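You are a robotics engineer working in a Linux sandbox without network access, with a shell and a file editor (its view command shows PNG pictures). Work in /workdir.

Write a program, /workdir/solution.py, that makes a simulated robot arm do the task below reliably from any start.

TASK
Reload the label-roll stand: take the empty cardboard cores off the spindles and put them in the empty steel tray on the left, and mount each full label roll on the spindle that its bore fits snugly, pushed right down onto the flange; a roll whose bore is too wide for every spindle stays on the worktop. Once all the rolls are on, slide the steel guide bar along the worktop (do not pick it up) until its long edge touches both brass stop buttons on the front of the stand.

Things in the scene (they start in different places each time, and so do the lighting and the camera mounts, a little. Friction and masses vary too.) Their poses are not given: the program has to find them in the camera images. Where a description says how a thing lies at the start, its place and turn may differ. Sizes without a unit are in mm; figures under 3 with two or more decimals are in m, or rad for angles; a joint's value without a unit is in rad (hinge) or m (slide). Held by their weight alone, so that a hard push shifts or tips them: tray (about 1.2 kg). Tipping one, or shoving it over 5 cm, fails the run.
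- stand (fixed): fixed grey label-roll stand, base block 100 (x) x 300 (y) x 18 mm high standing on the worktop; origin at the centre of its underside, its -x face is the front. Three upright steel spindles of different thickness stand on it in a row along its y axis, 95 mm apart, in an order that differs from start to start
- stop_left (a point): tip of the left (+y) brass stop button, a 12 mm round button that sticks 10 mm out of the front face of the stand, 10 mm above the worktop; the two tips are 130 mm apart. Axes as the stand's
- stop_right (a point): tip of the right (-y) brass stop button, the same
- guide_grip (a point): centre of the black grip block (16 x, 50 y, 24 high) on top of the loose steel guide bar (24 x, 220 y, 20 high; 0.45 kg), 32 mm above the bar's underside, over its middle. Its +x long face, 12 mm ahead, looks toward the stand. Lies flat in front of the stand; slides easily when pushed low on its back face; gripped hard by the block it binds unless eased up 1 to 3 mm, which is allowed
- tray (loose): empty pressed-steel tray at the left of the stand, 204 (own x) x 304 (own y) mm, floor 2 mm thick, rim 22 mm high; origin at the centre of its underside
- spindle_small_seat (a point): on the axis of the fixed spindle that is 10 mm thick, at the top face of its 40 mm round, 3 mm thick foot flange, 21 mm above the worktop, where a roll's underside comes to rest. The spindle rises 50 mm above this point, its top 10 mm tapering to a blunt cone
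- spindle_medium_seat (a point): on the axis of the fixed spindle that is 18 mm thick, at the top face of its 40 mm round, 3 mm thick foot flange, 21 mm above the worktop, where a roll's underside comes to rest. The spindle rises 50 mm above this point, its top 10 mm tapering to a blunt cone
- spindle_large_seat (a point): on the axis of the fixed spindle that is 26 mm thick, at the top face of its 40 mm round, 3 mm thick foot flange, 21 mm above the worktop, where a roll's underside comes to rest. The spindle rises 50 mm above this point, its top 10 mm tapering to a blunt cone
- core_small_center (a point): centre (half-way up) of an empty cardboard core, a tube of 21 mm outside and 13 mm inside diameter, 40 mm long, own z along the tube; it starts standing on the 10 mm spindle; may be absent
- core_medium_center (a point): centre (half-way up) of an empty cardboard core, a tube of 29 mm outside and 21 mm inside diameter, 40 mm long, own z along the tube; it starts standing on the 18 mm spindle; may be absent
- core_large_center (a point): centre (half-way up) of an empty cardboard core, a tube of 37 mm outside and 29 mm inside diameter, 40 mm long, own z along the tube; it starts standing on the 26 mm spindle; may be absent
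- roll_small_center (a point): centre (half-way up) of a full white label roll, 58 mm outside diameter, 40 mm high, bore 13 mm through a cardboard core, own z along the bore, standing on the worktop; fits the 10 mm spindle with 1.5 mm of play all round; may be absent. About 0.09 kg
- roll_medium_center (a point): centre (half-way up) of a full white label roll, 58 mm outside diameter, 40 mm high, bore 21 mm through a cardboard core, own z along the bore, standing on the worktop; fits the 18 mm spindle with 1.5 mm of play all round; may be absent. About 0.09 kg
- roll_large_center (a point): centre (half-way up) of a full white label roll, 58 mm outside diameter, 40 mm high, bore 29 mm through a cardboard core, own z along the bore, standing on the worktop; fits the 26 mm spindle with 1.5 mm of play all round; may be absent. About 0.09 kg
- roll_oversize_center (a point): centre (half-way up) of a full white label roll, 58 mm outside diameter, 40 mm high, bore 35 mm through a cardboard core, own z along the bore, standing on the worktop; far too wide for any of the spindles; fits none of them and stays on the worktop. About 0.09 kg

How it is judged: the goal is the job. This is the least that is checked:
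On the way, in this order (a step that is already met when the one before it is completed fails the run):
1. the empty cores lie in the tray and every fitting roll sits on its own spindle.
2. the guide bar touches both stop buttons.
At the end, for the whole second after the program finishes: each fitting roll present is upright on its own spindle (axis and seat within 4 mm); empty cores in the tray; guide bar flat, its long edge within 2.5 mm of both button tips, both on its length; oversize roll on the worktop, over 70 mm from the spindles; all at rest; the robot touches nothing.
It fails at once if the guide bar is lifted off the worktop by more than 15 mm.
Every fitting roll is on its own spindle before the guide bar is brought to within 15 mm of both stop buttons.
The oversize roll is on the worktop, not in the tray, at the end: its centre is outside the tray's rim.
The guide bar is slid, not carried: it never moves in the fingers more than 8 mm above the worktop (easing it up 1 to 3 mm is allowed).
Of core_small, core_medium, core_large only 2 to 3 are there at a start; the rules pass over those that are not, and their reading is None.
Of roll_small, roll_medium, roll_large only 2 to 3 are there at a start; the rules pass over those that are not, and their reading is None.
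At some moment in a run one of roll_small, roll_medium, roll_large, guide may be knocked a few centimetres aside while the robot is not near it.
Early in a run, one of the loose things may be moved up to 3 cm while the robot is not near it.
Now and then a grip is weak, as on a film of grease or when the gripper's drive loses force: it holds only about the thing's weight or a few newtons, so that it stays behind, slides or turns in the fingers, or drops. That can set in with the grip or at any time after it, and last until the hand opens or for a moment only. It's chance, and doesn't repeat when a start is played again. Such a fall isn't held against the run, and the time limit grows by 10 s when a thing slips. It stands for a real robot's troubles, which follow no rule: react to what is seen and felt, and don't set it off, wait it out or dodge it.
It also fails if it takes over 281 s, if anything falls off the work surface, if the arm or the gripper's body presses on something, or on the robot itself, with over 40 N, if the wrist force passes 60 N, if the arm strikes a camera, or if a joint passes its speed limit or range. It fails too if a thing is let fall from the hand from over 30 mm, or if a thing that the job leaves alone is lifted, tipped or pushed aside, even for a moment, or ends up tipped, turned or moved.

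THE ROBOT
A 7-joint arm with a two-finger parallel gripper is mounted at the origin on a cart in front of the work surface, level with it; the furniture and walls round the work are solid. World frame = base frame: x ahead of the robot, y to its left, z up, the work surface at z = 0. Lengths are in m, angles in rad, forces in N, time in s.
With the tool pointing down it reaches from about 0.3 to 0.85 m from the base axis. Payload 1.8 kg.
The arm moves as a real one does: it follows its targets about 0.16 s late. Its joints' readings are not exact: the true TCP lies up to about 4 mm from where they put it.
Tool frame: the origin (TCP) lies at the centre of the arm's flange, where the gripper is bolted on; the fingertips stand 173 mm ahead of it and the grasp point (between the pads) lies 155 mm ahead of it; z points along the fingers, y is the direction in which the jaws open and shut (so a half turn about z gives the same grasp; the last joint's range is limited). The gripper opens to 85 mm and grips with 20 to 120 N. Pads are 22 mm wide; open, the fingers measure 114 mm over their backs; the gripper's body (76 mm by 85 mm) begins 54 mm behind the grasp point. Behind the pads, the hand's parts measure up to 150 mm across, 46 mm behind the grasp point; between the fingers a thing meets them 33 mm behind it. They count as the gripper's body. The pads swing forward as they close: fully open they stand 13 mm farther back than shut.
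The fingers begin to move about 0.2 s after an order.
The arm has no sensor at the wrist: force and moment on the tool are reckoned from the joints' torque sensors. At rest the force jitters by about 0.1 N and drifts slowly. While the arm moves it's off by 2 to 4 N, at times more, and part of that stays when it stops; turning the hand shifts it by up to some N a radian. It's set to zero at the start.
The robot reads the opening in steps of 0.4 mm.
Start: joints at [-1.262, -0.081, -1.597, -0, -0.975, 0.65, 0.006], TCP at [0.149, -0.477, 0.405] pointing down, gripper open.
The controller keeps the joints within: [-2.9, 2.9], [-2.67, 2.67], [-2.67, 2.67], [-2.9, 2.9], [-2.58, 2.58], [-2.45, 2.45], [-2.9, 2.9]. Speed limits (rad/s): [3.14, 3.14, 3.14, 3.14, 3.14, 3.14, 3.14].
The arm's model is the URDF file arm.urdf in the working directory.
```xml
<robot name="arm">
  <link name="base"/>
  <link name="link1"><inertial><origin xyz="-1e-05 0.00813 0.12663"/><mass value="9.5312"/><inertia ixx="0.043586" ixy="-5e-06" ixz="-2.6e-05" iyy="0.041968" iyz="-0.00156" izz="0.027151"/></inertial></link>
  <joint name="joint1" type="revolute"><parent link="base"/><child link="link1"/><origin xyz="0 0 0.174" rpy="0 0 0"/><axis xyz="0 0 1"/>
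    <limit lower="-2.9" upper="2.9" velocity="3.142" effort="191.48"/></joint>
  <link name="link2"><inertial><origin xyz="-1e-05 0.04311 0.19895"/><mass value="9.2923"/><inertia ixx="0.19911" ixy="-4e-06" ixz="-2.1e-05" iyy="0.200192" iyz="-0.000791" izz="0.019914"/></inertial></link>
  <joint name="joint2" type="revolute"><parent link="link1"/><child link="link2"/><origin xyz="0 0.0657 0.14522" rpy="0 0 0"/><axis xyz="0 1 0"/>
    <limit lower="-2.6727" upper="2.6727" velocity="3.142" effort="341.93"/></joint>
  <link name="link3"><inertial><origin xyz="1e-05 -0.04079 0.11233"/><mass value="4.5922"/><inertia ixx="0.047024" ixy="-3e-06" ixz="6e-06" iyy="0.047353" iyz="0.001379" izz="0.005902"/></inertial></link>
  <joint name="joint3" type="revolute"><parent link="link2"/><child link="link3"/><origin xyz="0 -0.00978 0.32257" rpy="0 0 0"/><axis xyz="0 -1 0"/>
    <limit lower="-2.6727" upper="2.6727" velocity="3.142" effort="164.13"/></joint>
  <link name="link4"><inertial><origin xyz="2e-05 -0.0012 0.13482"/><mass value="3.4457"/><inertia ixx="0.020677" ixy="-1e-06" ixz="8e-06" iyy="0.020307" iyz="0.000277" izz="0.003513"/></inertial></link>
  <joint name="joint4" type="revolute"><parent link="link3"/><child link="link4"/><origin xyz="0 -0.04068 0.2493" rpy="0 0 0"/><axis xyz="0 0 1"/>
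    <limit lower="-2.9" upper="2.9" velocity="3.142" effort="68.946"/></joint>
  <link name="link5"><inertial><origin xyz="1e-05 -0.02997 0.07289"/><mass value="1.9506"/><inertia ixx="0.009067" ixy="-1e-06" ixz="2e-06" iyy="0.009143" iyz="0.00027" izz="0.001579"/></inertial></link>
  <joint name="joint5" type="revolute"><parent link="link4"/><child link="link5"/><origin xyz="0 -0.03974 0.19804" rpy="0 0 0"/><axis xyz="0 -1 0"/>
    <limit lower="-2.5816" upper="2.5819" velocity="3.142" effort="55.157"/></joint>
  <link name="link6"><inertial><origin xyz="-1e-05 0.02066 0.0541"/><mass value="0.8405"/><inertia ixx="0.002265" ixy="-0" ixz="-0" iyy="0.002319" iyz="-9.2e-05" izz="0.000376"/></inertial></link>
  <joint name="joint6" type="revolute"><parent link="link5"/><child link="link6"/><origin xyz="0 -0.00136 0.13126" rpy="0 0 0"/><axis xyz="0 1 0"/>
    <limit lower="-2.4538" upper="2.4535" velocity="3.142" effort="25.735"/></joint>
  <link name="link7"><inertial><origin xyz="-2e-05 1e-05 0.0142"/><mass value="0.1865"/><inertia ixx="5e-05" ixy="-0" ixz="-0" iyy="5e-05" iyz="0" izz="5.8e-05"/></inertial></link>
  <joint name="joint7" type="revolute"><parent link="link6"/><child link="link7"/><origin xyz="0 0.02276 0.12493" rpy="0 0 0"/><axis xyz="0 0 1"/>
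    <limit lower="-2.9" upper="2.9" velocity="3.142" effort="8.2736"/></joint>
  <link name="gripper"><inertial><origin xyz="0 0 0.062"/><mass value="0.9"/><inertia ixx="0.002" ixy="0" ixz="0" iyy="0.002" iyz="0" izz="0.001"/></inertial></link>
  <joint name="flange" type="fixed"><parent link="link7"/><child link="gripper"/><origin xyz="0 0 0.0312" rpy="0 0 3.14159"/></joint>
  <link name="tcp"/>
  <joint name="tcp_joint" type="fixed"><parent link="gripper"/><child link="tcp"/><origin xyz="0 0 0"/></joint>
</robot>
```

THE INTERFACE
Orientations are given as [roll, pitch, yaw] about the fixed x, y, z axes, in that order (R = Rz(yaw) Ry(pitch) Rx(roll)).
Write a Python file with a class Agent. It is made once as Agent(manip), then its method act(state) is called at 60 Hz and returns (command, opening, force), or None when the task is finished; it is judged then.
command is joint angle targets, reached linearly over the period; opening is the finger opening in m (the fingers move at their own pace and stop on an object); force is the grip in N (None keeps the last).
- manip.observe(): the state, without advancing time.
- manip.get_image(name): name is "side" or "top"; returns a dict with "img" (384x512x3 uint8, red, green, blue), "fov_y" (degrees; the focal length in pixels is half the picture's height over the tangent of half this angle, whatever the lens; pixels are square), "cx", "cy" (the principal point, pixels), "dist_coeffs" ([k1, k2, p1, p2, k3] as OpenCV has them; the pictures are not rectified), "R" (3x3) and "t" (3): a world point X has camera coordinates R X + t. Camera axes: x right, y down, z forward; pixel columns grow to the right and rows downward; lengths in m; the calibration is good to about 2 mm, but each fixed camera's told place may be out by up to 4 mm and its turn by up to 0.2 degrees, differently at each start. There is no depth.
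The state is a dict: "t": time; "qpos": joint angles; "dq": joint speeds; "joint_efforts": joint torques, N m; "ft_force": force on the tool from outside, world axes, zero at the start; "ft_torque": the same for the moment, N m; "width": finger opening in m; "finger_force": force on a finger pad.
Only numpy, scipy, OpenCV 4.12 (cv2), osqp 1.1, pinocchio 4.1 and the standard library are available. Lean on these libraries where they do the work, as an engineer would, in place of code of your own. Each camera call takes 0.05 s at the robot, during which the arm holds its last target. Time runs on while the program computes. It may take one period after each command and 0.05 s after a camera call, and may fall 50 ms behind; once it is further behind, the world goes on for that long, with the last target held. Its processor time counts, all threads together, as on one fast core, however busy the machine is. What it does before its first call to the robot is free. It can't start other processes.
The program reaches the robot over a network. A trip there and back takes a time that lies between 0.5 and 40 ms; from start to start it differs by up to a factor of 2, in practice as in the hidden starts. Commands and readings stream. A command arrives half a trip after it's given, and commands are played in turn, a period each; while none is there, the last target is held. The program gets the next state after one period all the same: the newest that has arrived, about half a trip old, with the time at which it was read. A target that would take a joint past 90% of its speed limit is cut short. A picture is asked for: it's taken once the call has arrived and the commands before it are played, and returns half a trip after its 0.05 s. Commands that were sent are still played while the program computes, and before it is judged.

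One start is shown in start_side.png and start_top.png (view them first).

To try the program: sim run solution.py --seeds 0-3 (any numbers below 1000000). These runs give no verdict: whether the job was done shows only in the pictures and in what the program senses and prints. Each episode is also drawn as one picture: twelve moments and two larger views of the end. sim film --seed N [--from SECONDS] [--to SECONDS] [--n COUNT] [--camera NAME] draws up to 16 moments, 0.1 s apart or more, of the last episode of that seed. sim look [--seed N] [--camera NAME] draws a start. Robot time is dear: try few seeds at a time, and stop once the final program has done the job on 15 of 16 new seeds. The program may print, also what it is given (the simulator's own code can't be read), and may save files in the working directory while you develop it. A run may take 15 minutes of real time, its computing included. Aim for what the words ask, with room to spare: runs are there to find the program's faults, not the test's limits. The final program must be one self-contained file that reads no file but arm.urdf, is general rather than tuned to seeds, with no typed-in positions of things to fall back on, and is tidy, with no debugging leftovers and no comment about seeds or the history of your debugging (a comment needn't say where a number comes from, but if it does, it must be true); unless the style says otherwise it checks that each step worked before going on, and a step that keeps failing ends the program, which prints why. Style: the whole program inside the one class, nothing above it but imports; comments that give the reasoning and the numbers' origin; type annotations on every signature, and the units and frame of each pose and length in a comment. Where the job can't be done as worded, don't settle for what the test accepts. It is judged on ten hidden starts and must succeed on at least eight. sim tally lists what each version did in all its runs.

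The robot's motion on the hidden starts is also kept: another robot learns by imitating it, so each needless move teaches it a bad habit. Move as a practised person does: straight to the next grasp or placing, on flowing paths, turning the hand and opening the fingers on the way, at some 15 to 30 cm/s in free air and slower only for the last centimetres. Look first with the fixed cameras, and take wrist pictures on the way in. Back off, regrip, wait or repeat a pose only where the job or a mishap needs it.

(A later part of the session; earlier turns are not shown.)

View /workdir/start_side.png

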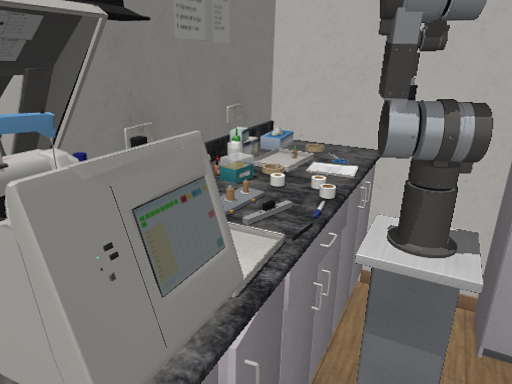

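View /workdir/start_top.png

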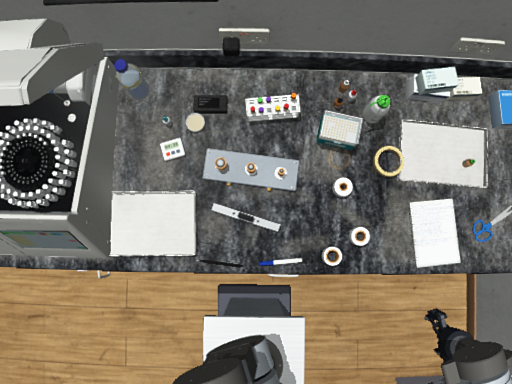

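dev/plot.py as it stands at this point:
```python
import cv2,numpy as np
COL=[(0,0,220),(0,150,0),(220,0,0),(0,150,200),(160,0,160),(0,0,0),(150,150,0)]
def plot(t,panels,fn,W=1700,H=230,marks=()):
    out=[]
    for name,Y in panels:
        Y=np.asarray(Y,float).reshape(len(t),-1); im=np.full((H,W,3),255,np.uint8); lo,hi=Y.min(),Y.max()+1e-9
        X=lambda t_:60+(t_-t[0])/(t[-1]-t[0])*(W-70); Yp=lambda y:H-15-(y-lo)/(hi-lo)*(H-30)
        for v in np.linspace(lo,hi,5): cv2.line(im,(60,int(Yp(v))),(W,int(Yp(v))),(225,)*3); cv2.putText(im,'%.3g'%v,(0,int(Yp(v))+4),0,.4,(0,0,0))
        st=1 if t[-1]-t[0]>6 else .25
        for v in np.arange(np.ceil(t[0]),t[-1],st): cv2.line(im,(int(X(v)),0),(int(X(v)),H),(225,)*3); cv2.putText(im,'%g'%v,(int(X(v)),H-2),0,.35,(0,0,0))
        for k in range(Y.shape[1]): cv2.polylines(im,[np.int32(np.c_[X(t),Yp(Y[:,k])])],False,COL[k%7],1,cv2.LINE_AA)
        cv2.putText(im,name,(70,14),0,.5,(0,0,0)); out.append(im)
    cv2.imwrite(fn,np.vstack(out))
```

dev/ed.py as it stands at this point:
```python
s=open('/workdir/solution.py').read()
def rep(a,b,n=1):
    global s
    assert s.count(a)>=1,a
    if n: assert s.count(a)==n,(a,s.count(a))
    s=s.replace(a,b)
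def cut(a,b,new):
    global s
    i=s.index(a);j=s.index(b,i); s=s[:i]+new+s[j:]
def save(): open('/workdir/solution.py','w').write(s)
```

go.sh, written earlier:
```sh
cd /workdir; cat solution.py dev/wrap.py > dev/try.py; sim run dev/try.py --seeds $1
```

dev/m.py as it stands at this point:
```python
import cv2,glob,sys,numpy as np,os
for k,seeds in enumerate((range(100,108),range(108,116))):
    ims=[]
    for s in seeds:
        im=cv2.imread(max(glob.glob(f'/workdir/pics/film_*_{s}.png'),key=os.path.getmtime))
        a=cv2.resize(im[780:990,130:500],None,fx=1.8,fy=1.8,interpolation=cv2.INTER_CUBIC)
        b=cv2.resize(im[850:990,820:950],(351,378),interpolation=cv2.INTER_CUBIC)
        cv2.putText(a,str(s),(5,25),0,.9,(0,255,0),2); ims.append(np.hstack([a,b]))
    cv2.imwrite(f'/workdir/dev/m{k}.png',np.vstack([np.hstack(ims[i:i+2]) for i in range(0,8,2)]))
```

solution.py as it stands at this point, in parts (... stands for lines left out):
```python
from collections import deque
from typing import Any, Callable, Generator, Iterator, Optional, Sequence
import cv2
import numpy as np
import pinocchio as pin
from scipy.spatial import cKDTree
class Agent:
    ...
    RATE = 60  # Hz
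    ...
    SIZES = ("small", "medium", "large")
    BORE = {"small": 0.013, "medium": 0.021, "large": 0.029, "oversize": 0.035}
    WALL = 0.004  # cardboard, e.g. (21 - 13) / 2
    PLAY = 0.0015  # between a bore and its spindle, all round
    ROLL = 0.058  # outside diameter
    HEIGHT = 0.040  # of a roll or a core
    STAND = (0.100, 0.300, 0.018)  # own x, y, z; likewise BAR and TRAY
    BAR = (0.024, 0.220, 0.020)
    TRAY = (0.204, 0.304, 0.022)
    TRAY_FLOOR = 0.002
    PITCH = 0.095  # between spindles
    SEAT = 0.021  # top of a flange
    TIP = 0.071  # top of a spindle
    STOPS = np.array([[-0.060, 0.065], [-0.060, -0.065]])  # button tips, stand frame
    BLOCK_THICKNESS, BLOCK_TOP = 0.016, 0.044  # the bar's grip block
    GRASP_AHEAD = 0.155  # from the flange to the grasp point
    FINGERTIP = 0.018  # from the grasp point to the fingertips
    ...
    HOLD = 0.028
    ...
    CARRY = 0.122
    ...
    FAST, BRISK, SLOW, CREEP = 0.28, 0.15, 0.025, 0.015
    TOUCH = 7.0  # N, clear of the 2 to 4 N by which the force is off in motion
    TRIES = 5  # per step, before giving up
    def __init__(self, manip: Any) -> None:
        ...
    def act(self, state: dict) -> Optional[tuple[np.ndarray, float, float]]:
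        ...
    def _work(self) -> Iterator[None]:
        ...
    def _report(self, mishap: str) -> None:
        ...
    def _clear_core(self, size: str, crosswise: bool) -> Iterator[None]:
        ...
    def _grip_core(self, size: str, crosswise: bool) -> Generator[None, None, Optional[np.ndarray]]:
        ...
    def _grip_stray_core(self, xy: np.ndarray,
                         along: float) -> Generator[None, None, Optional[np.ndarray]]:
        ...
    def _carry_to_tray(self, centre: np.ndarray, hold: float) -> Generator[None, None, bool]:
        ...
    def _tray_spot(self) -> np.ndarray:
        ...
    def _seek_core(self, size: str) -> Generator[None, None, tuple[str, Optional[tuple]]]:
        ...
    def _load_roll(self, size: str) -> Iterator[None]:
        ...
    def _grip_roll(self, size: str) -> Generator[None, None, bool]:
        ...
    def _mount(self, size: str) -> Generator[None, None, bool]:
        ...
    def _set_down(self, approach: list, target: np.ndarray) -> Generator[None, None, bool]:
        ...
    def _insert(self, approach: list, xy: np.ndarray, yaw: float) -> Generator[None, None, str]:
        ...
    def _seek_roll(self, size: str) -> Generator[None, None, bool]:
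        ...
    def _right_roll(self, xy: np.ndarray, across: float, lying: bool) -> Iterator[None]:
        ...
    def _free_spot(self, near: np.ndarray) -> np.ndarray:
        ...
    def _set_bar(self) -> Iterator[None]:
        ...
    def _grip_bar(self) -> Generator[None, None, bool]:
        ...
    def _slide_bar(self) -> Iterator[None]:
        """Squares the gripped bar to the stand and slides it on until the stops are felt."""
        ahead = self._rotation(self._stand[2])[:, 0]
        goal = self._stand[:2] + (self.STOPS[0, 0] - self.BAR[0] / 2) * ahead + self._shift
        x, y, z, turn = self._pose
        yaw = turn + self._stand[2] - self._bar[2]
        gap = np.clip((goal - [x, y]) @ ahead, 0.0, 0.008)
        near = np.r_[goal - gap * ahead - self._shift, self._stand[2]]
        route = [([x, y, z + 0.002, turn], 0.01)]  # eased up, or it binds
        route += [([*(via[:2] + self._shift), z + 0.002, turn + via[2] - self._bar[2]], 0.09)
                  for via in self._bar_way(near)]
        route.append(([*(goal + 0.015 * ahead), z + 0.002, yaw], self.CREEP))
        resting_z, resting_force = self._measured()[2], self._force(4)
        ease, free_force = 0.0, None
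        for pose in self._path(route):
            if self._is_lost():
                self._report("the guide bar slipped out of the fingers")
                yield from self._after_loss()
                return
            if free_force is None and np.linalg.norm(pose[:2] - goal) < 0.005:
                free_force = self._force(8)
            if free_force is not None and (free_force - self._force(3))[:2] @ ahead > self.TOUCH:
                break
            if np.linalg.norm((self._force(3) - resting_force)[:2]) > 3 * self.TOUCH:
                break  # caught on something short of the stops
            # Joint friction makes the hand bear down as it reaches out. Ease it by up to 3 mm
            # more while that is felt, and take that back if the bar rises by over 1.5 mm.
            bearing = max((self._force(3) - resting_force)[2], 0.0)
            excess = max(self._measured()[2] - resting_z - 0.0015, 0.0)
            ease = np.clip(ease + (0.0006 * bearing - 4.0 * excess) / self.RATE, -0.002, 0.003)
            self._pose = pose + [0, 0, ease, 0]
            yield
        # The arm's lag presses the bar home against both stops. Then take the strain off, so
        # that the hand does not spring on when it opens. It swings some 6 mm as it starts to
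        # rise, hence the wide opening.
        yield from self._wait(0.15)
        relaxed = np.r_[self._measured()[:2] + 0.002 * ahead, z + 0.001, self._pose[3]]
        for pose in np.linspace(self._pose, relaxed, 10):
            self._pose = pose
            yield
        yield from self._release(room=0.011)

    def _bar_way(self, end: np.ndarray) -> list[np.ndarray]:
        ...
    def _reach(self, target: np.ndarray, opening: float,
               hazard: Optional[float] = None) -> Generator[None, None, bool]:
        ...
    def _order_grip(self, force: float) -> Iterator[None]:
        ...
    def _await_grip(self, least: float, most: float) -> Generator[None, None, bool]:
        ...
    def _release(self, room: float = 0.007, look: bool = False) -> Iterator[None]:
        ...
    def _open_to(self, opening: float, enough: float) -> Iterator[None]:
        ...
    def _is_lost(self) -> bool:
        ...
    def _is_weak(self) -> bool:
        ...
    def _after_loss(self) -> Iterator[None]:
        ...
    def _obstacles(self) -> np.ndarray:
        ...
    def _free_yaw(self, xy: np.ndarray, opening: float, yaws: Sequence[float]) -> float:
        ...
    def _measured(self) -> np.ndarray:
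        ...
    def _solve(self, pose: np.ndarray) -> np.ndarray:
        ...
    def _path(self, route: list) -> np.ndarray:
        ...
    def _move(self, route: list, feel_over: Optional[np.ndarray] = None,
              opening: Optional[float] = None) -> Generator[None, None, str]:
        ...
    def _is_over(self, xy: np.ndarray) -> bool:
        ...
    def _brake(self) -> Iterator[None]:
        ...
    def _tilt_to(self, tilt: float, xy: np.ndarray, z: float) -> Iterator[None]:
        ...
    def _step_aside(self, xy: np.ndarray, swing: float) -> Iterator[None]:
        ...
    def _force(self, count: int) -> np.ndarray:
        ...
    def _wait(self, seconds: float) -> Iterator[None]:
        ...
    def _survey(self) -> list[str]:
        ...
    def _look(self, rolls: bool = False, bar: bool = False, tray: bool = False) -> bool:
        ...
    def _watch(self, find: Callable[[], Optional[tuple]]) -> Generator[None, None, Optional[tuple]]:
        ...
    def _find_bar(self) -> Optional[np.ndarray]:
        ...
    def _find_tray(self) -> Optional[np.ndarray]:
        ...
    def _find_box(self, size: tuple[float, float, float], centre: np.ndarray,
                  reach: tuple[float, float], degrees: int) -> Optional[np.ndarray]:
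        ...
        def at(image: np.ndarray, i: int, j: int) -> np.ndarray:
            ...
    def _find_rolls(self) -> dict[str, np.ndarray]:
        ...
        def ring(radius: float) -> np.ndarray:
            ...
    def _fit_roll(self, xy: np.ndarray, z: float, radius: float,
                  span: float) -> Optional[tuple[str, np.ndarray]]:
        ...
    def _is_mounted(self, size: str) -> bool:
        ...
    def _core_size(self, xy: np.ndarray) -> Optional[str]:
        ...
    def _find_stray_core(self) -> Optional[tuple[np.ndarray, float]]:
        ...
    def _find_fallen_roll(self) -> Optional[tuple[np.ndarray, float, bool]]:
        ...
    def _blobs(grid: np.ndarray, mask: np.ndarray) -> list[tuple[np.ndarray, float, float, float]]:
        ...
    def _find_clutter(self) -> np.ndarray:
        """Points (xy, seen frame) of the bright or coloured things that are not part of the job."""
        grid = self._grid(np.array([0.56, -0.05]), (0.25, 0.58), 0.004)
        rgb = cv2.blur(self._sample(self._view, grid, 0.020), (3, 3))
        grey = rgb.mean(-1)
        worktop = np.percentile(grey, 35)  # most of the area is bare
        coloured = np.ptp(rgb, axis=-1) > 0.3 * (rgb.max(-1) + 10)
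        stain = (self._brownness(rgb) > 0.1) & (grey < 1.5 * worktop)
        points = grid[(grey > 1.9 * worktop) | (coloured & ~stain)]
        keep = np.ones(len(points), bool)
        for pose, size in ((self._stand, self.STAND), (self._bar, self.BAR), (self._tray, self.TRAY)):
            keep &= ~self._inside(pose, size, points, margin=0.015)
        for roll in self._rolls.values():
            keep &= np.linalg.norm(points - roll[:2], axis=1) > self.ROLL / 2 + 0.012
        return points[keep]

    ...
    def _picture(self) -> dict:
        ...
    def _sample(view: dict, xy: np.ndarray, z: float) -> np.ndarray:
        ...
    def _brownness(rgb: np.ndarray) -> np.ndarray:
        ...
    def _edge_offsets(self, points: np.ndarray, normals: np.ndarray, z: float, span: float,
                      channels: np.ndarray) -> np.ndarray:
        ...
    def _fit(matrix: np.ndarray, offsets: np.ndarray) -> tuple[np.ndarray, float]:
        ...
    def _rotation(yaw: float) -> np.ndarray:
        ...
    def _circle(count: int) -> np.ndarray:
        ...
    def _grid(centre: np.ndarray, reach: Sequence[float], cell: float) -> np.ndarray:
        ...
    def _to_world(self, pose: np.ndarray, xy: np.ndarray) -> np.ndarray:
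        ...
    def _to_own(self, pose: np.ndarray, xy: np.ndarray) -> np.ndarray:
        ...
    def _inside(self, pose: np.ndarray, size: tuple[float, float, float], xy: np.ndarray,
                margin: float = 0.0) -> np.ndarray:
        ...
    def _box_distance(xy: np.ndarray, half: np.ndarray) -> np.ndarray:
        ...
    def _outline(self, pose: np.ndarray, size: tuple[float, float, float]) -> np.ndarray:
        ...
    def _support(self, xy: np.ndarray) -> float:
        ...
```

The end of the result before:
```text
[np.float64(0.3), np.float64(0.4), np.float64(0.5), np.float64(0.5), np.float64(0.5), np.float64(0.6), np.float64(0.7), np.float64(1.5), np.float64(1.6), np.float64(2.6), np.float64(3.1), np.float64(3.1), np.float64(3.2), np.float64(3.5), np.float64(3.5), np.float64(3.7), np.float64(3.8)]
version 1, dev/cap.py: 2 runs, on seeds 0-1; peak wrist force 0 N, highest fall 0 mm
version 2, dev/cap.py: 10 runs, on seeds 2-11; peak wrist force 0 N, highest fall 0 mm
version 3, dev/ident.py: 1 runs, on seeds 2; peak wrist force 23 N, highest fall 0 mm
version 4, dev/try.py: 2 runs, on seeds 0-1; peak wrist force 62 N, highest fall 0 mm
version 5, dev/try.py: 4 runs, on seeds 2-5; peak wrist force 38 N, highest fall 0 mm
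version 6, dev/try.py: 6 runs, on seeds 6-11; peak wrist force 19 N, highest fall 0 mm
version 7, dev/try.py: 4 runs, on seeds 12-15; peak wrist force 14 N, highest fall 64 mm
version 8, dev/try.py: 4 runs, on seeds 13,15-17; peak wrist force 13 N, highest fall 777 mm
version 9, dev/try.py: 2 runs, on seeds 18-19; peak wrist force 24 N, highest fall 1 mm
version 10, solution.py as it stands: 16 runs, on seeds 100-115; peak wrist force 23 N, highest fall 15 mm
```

```bash
cd /workdir/dev; python3 - <<'E'
import pickle,glob,numpy as np
from plot import *
Z=[];C=[];F=[]
for f in sorted(glob.glob('log/*.pkl')):
    L,_=pickle.load(open(f,'rb')); m=(abs(L[:,16]-.0155)<.002)&(L[:,17]>10)&(L[:,7]<.06)
    if m.sum()>30 and L[m,11].max()<28:
        l=L[m]; i=np.minimum(np.arange(190),len(l)-1); Z.append((l[i,7]-l[0,7])*1e3); C.append((l[i,3]-l[0,3])*1e3); F.append(l[i,11]-l[5,11]); print(f,round(Z[-1].max(),1),((l[-1,1:3]-l[0,1:3])*1e3).round(),(Z[-1]>3).sum()/60)
plot(np.arange(190)/60,[('meas z',np.array(Z).T),('cmd z',np.array(C).T),('Fz',np.array(F).T)],'a.png',H=330)
E
```

View /workdir/dev/a.png

```text
log/576_20.pkl 3.1 [67. -4.] 0.16666666666666666
log/613_34.pkl 3.8 [64.  8.] 0.25
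log/622_9.pkl 3.5 [ 97. -18.] 0.25
log/624_43.pkl 0.7 [101.   7.] 0.0
log/625_-18.pkl 0.6 [ 79. -25.] 0.0
log/625_47.pkl 3.1 [63.  3.] 0.15
log/631_-22.pkl 3.5 [ 63. -37.] 0.16666666666666666
log/636_-35.pkl 0.3 [22.  7.] 0.0
log/640_-12.pkl 1.5 [ 84. -14.] 0.0
log/648_24.pkl 1.6 [ 67. -65.] 0.0
log/653_-15.pkl 3.2 [138. -51.] 0.16666666666666666
log/680_-1.pkl 2.6 [71. 21.] 0.0
log/691_-2.pkl 3.7 [ 63. -13.] 0.25
```

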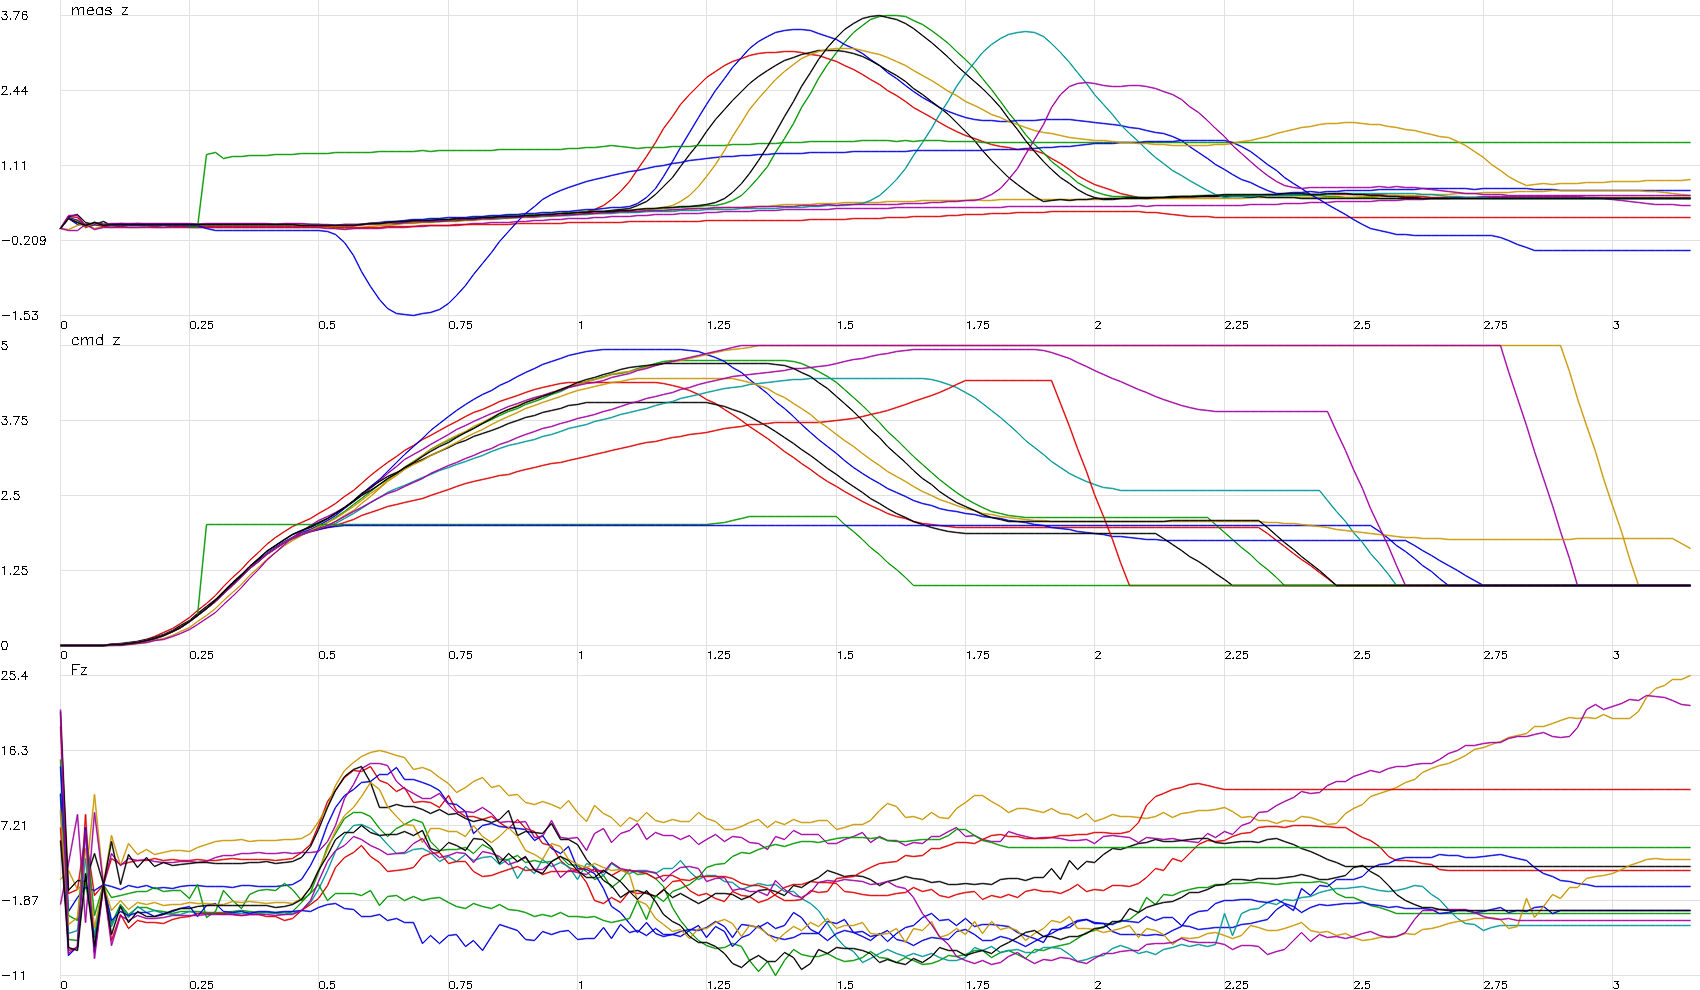

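```bash
cd /workdir/dev; python3 - <<'E'
from ed import *
rep('''Ease it by up to 3 mm
            # more while that is felt, and take that back if the bar rises by over 1.5 mm.''','''Ease it further while
            # that is felt, to the 3 mm allowed in all, and less if it rises by over 1.5 mm.''')
rep("-0.002, 0.003)","-0.002, 0.001)")
rep('''        for pose, size in ((self._stand, self.STAND), (self._bar, self.BAR), (self._tray, self.TRAY)):
''','''        boxes = (self._stand, self.STAND), (self._bar, self.BAR), (self._tray, self.TRAY)
        for pose, size in boxes:
''')
save()
E
rm log/*; sh go.sh 12,15 | grep -v insert; python3 - <<'E'
import pickle,glob,numpy as np
for f in glob.glob('log/*.pkl'):
    L,_=pickle.load(open(f,'rb')); l=L[(abs(L[:,16]-.0155)<.002)&(L[:,17]>10)&(L[:,7]<.06)]; print('rise',(l[:,7].max()-l[0,7])*1e3)
E
```

```text
seed 12: ran (52.9 s)
  peaks (forces smoothed over 0.04 s; joint_speed as a share of its limit): {'wrist_N': 25.41, 'joint_speed': 0.58}
  printed:
    Done at 51.5 s.
    log 613_34 shift [ 1.87 -0.1 ] tips [ 12.02  64.01  12.02 -65.99]
seed 15: ran (48.72 s)
  peaks (forces smoothed over 0.04 s; joint_speed as a share of its limit): {'wrist_N': 25.7, 'joint_speed': 0.58}
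  printed:
    Done at 47.3 s.
    log 691_-2 shift [ 2.39 -1.83] tips [ 11.73  61.79  11.94 -68.21]
seed 12 drawn, picture: /workdir/pics/film_53_12.png
seed 15 drawn, picture: /workdir/pics/film_53_15.png
2 run
rise 0.5351699095665352
rise 0.522821306622262
```

```bash
cd /workdir; sim run solution.py --seeds 200-207 | grep -v -e drawn -e printed; sim run solution.py --seeds 208-215 | grep -v -e drawn -e printed; sed -i 's/range(100,108),range(108,116)/range(200,208),range(208,216)/' dev/m.py; python3 dev/m.py; sim tally | tail -1
```

View /workdir/dev/m0.png

View /workdir/dev/m1.png

```text
seed 200: ran (65.08 s)
  peaks (forces smoothed over 0.04 s; joint_speed as a share of its limit): {'wrist_N': 26.54, 'joint_speed': 0.56}
    34.7 s: the grip on the small roll has gone weak.
    54.1 s: the medium roll's seat needs a look.
    Done at 63.7 s.
seed 201: ran (57.7 s, 0.05 s of it while the program computed)
  peaks (forces smoothed over 0.04 s; joint_speed as a share of its limit): {'wrist_N': 19.74, 'joint_speed': 0.56}
    Done at 56.4 s.
seed 202: ran (40.03 s, 0.06 s of it while the program computed)
  peaks (forces smoothed over 0.04 s; joint_speed as a share of its limit): {'wrist_N': 24.74, 'joint_speed': 0.48}
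    Done at 38.7 s.
seed 203: ran (42.23 s)
  peaks (forces smoothed over 0.04 s; joint_speed as a share of its limit): {'wrist_N': 27.78, 'joint_speed': 0.47}
    11.6 s: the small core slipped out of the fingers.
    Done at 40.9 s.
seed 204: ran (55.88 s)
  peaks (forces smoothed over 0.04 s; joint_speed as a share of its limit): {'wrist_N': 25.56, 'joint_speed': 0.44}
    Done at 54.5 s.
seed 205: ran (49.17 s)
  peaks (forces smoothed over 0.04 s; joint_speed as a share of its limit): {'wrist_N': 13.05, 'joint_speed': 0.45}
    Done at 47.8 s.
seed 206: ran (54.87 s)
  peaks (forces smoothed over 0.04 s; joint_speed as a share of its limit): {'wrist_N': 28.08, 'joint_speed': 0.59}
    Done at 53.5 s.
seed 207: ran (45.8 s)
  peaks (forces smoothed over 0.04 s; joint_speed as a share of its limit): {'wrist_N': 30.91, 'joint_speed': 0.47}
    Done at 44.4 s.
8 run
seed 208: ran (56.83 s)
  peaks (forces smoothed over 0.04 s; joint_speed as a share of its limit): {'wrist_N': 25.8, 'joint_speed': 0.58}
    18.3 s: the small core slipped out of the fingers.
    Done at 55.5 s.
seed 209: ran (52.33 s, 0.07 s of it while the program computed)
  peaks (forces smoothed over 0.04 s; joint_speed as a share of its limit): {'wrist_N': 27.14, 'joint_speed': 0.56}
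    Done at 51.0 s.
seed 210: ran (45.9 s)
  peaks (forces smoothed over 0.04 s; joint_speed as a share of its limit): {'wrist_N': 24.28, 'joint_speed': 0.57}
    Done at 44.5 s.
seed 211: ran (48.2 s)
  peaks (forces smoothed over 0.04 s; joint_speed as a share of its limit): {'wrist_N': 28.05, 'joint_speed': 0.44}
    Done at 46.9 s.
seed 212: ran (46.6 s)
  peaks (forces smoothed over 0.04 s; joint_speed as a share of its limit): {'wrist_N': 25.19, 'joint_speed': 0.46}
    Done at 45.2 s.
seed 213: ran (38.03 s)
  peaks (forces smoothed over 0.04 s; joint_speed as a share of its limit): {'wrist_N': 24.19, 'joint_speed': 0.57}
    Done at 36.7 s.
seed 214: ran (46.73 s)
  peaks (forces smoothed over 0.04 s; joint_speed as a share of its limit): {'wrist_N': 32.98, 'joint_speed': 0.54}
    27.1 s: the grip on the small roll has gone weak.
    Done at 45.4 s.
seed 215: ran (42.83 s)
  peaks (forces smoothed over 0.04 s; joint_speed as a share of its limit): {'wrist_N': 28.45, 'joint_speed': 0.57}
    12.0 s: the small core slipped out of the fingers.
    Done at 41.5 s.
8 run
version 12, solution.py as it stands: 16 runs, on seeds 200-215; peak wrist force 33 N, highest fall 0 mm
```

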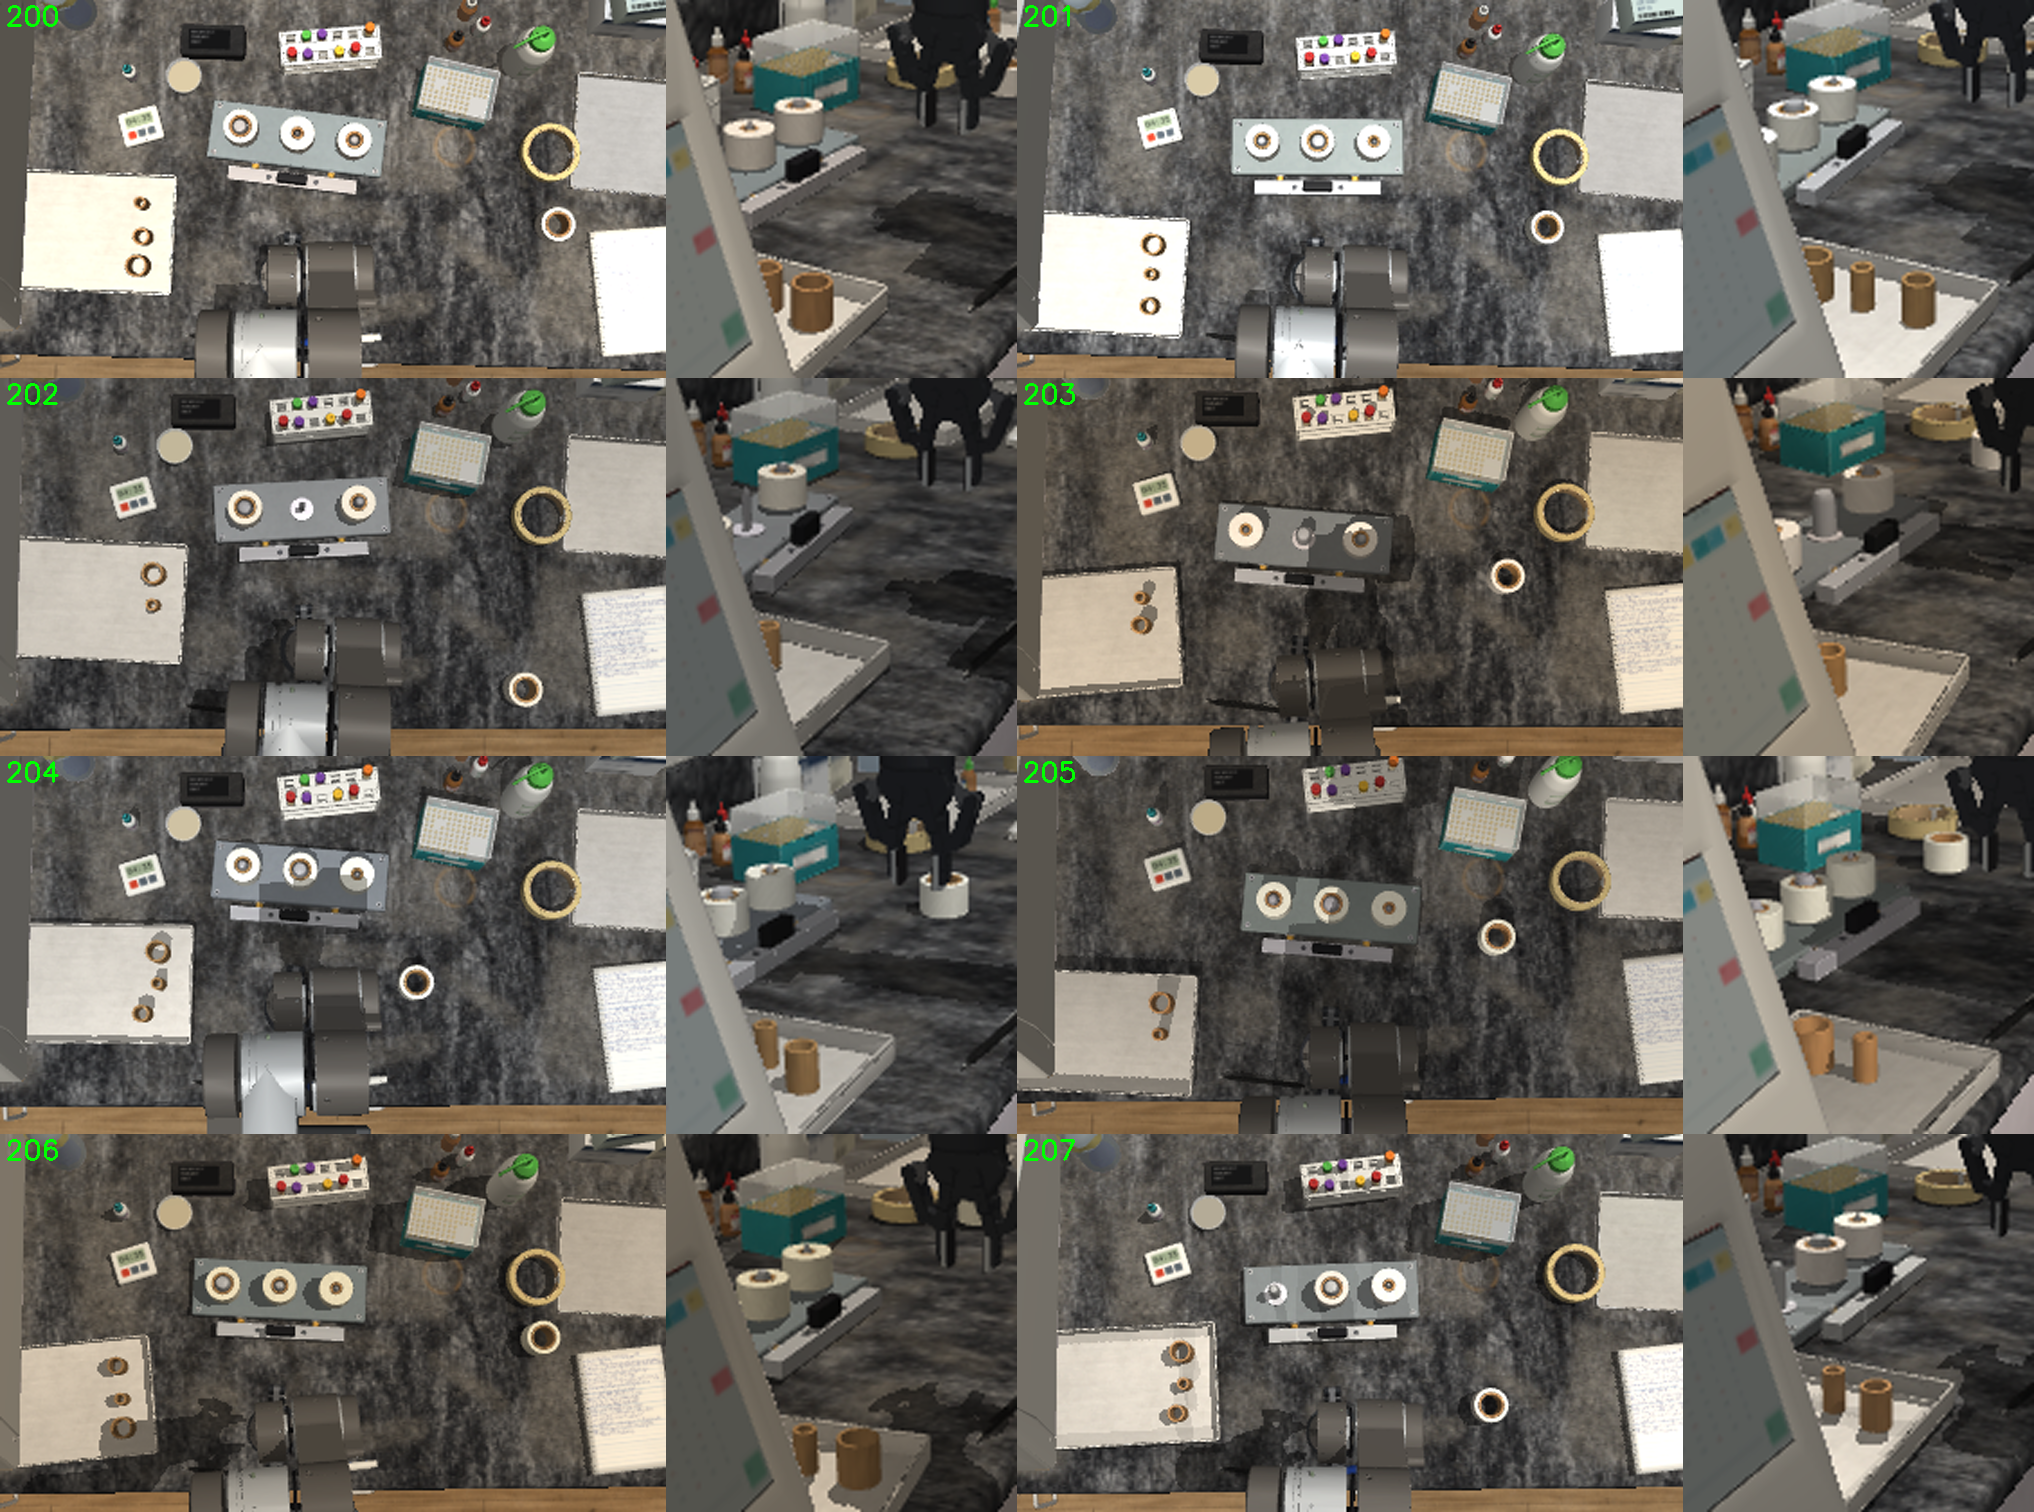

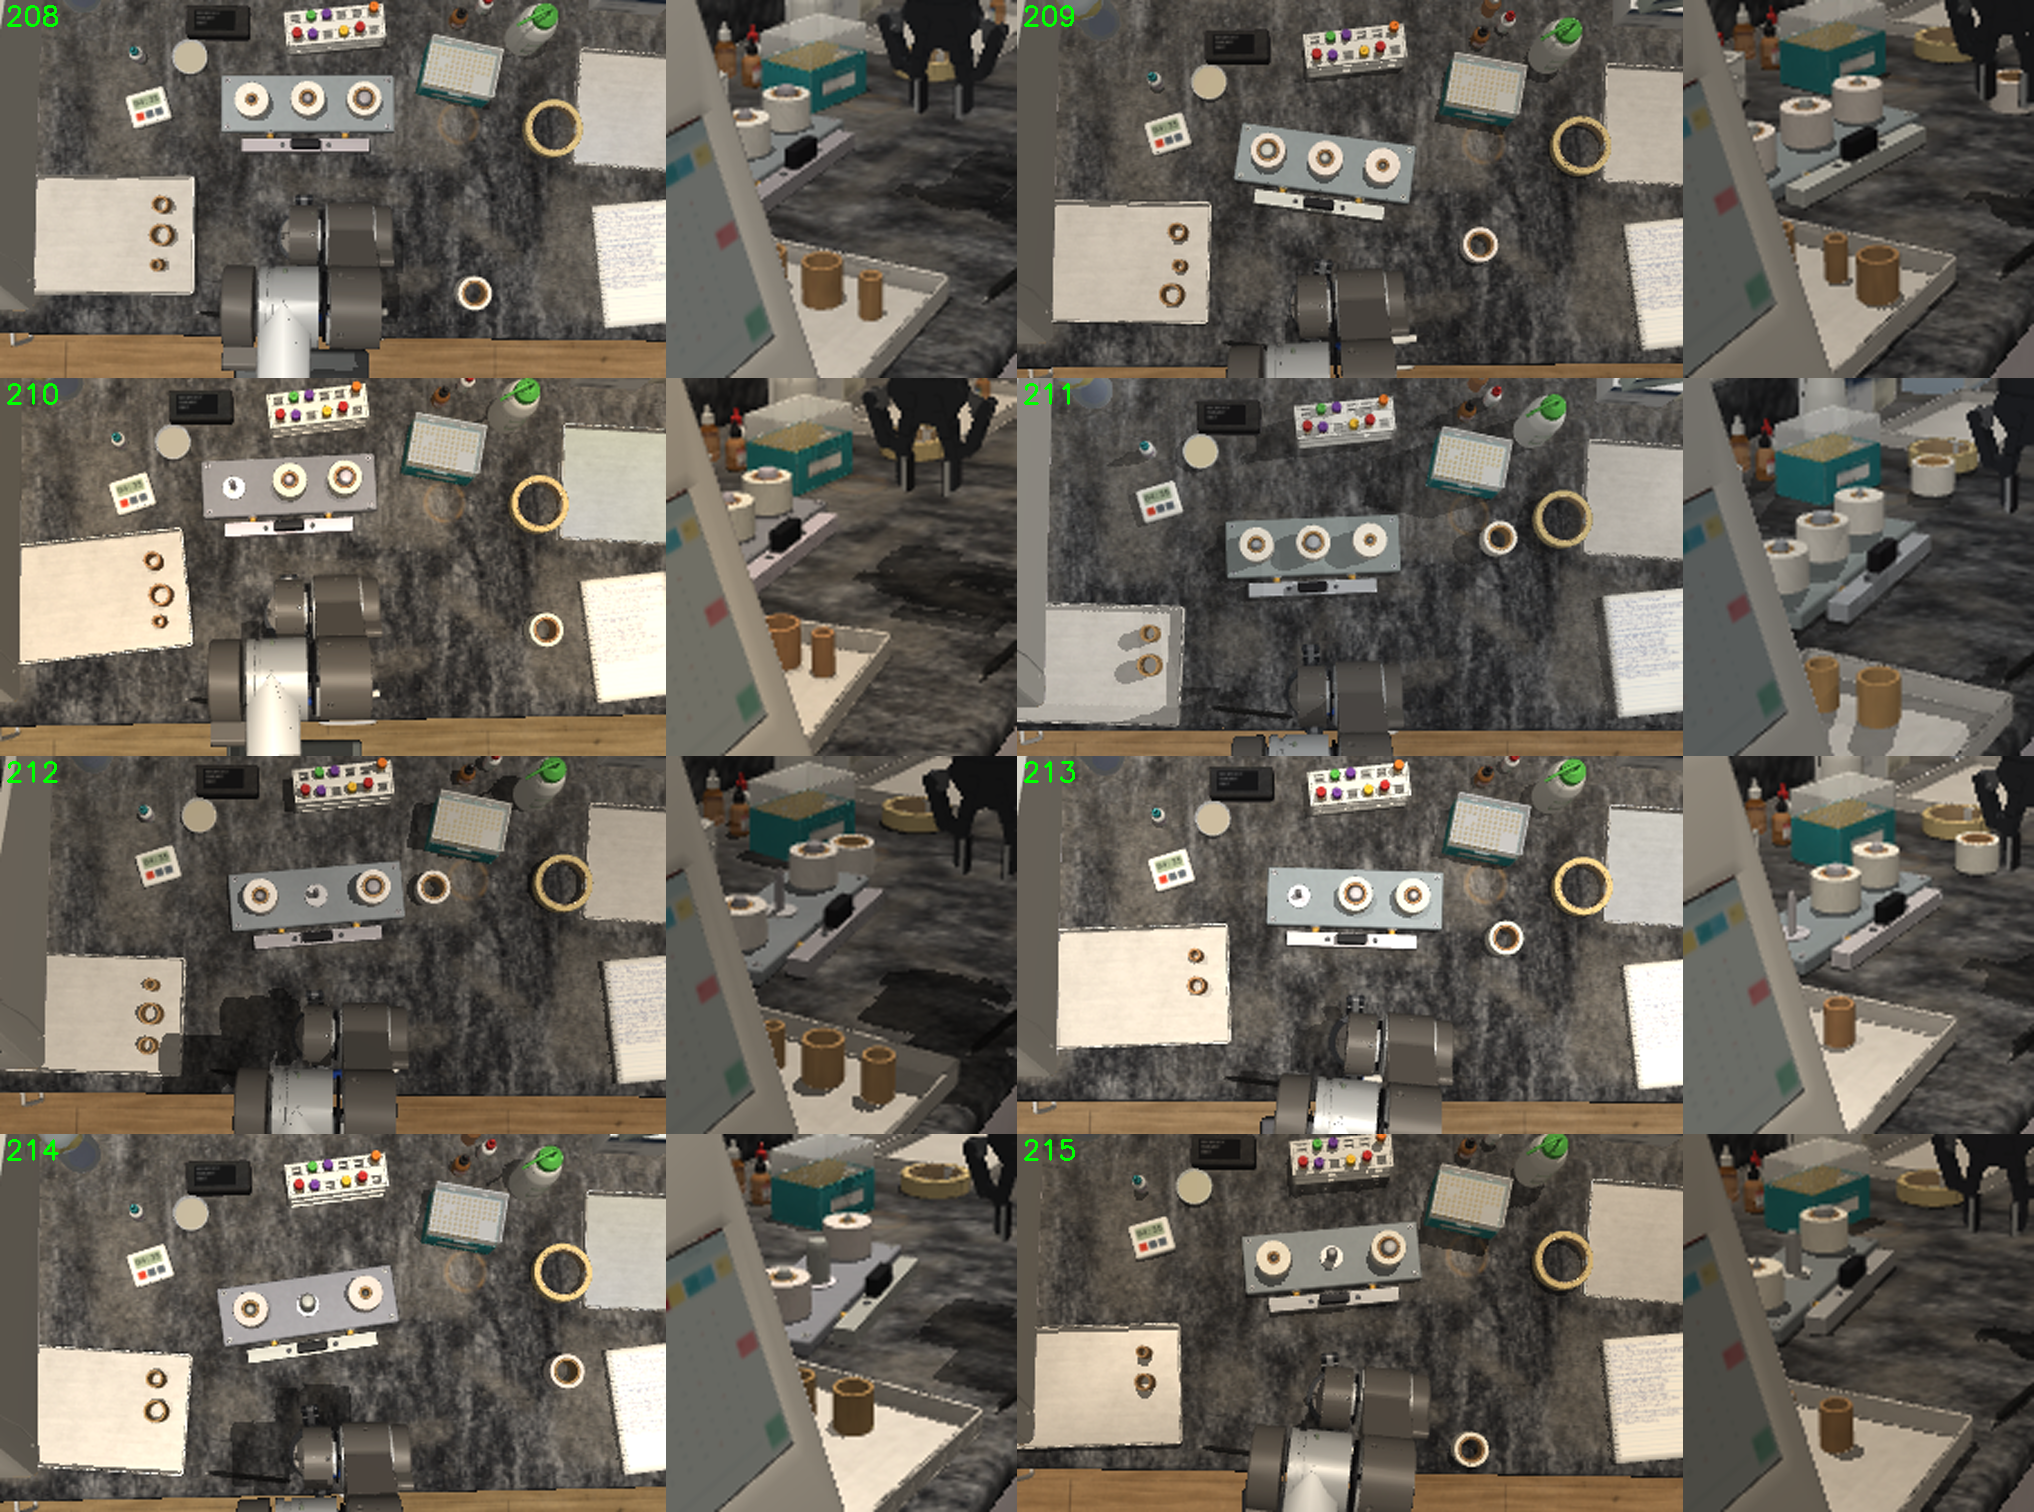

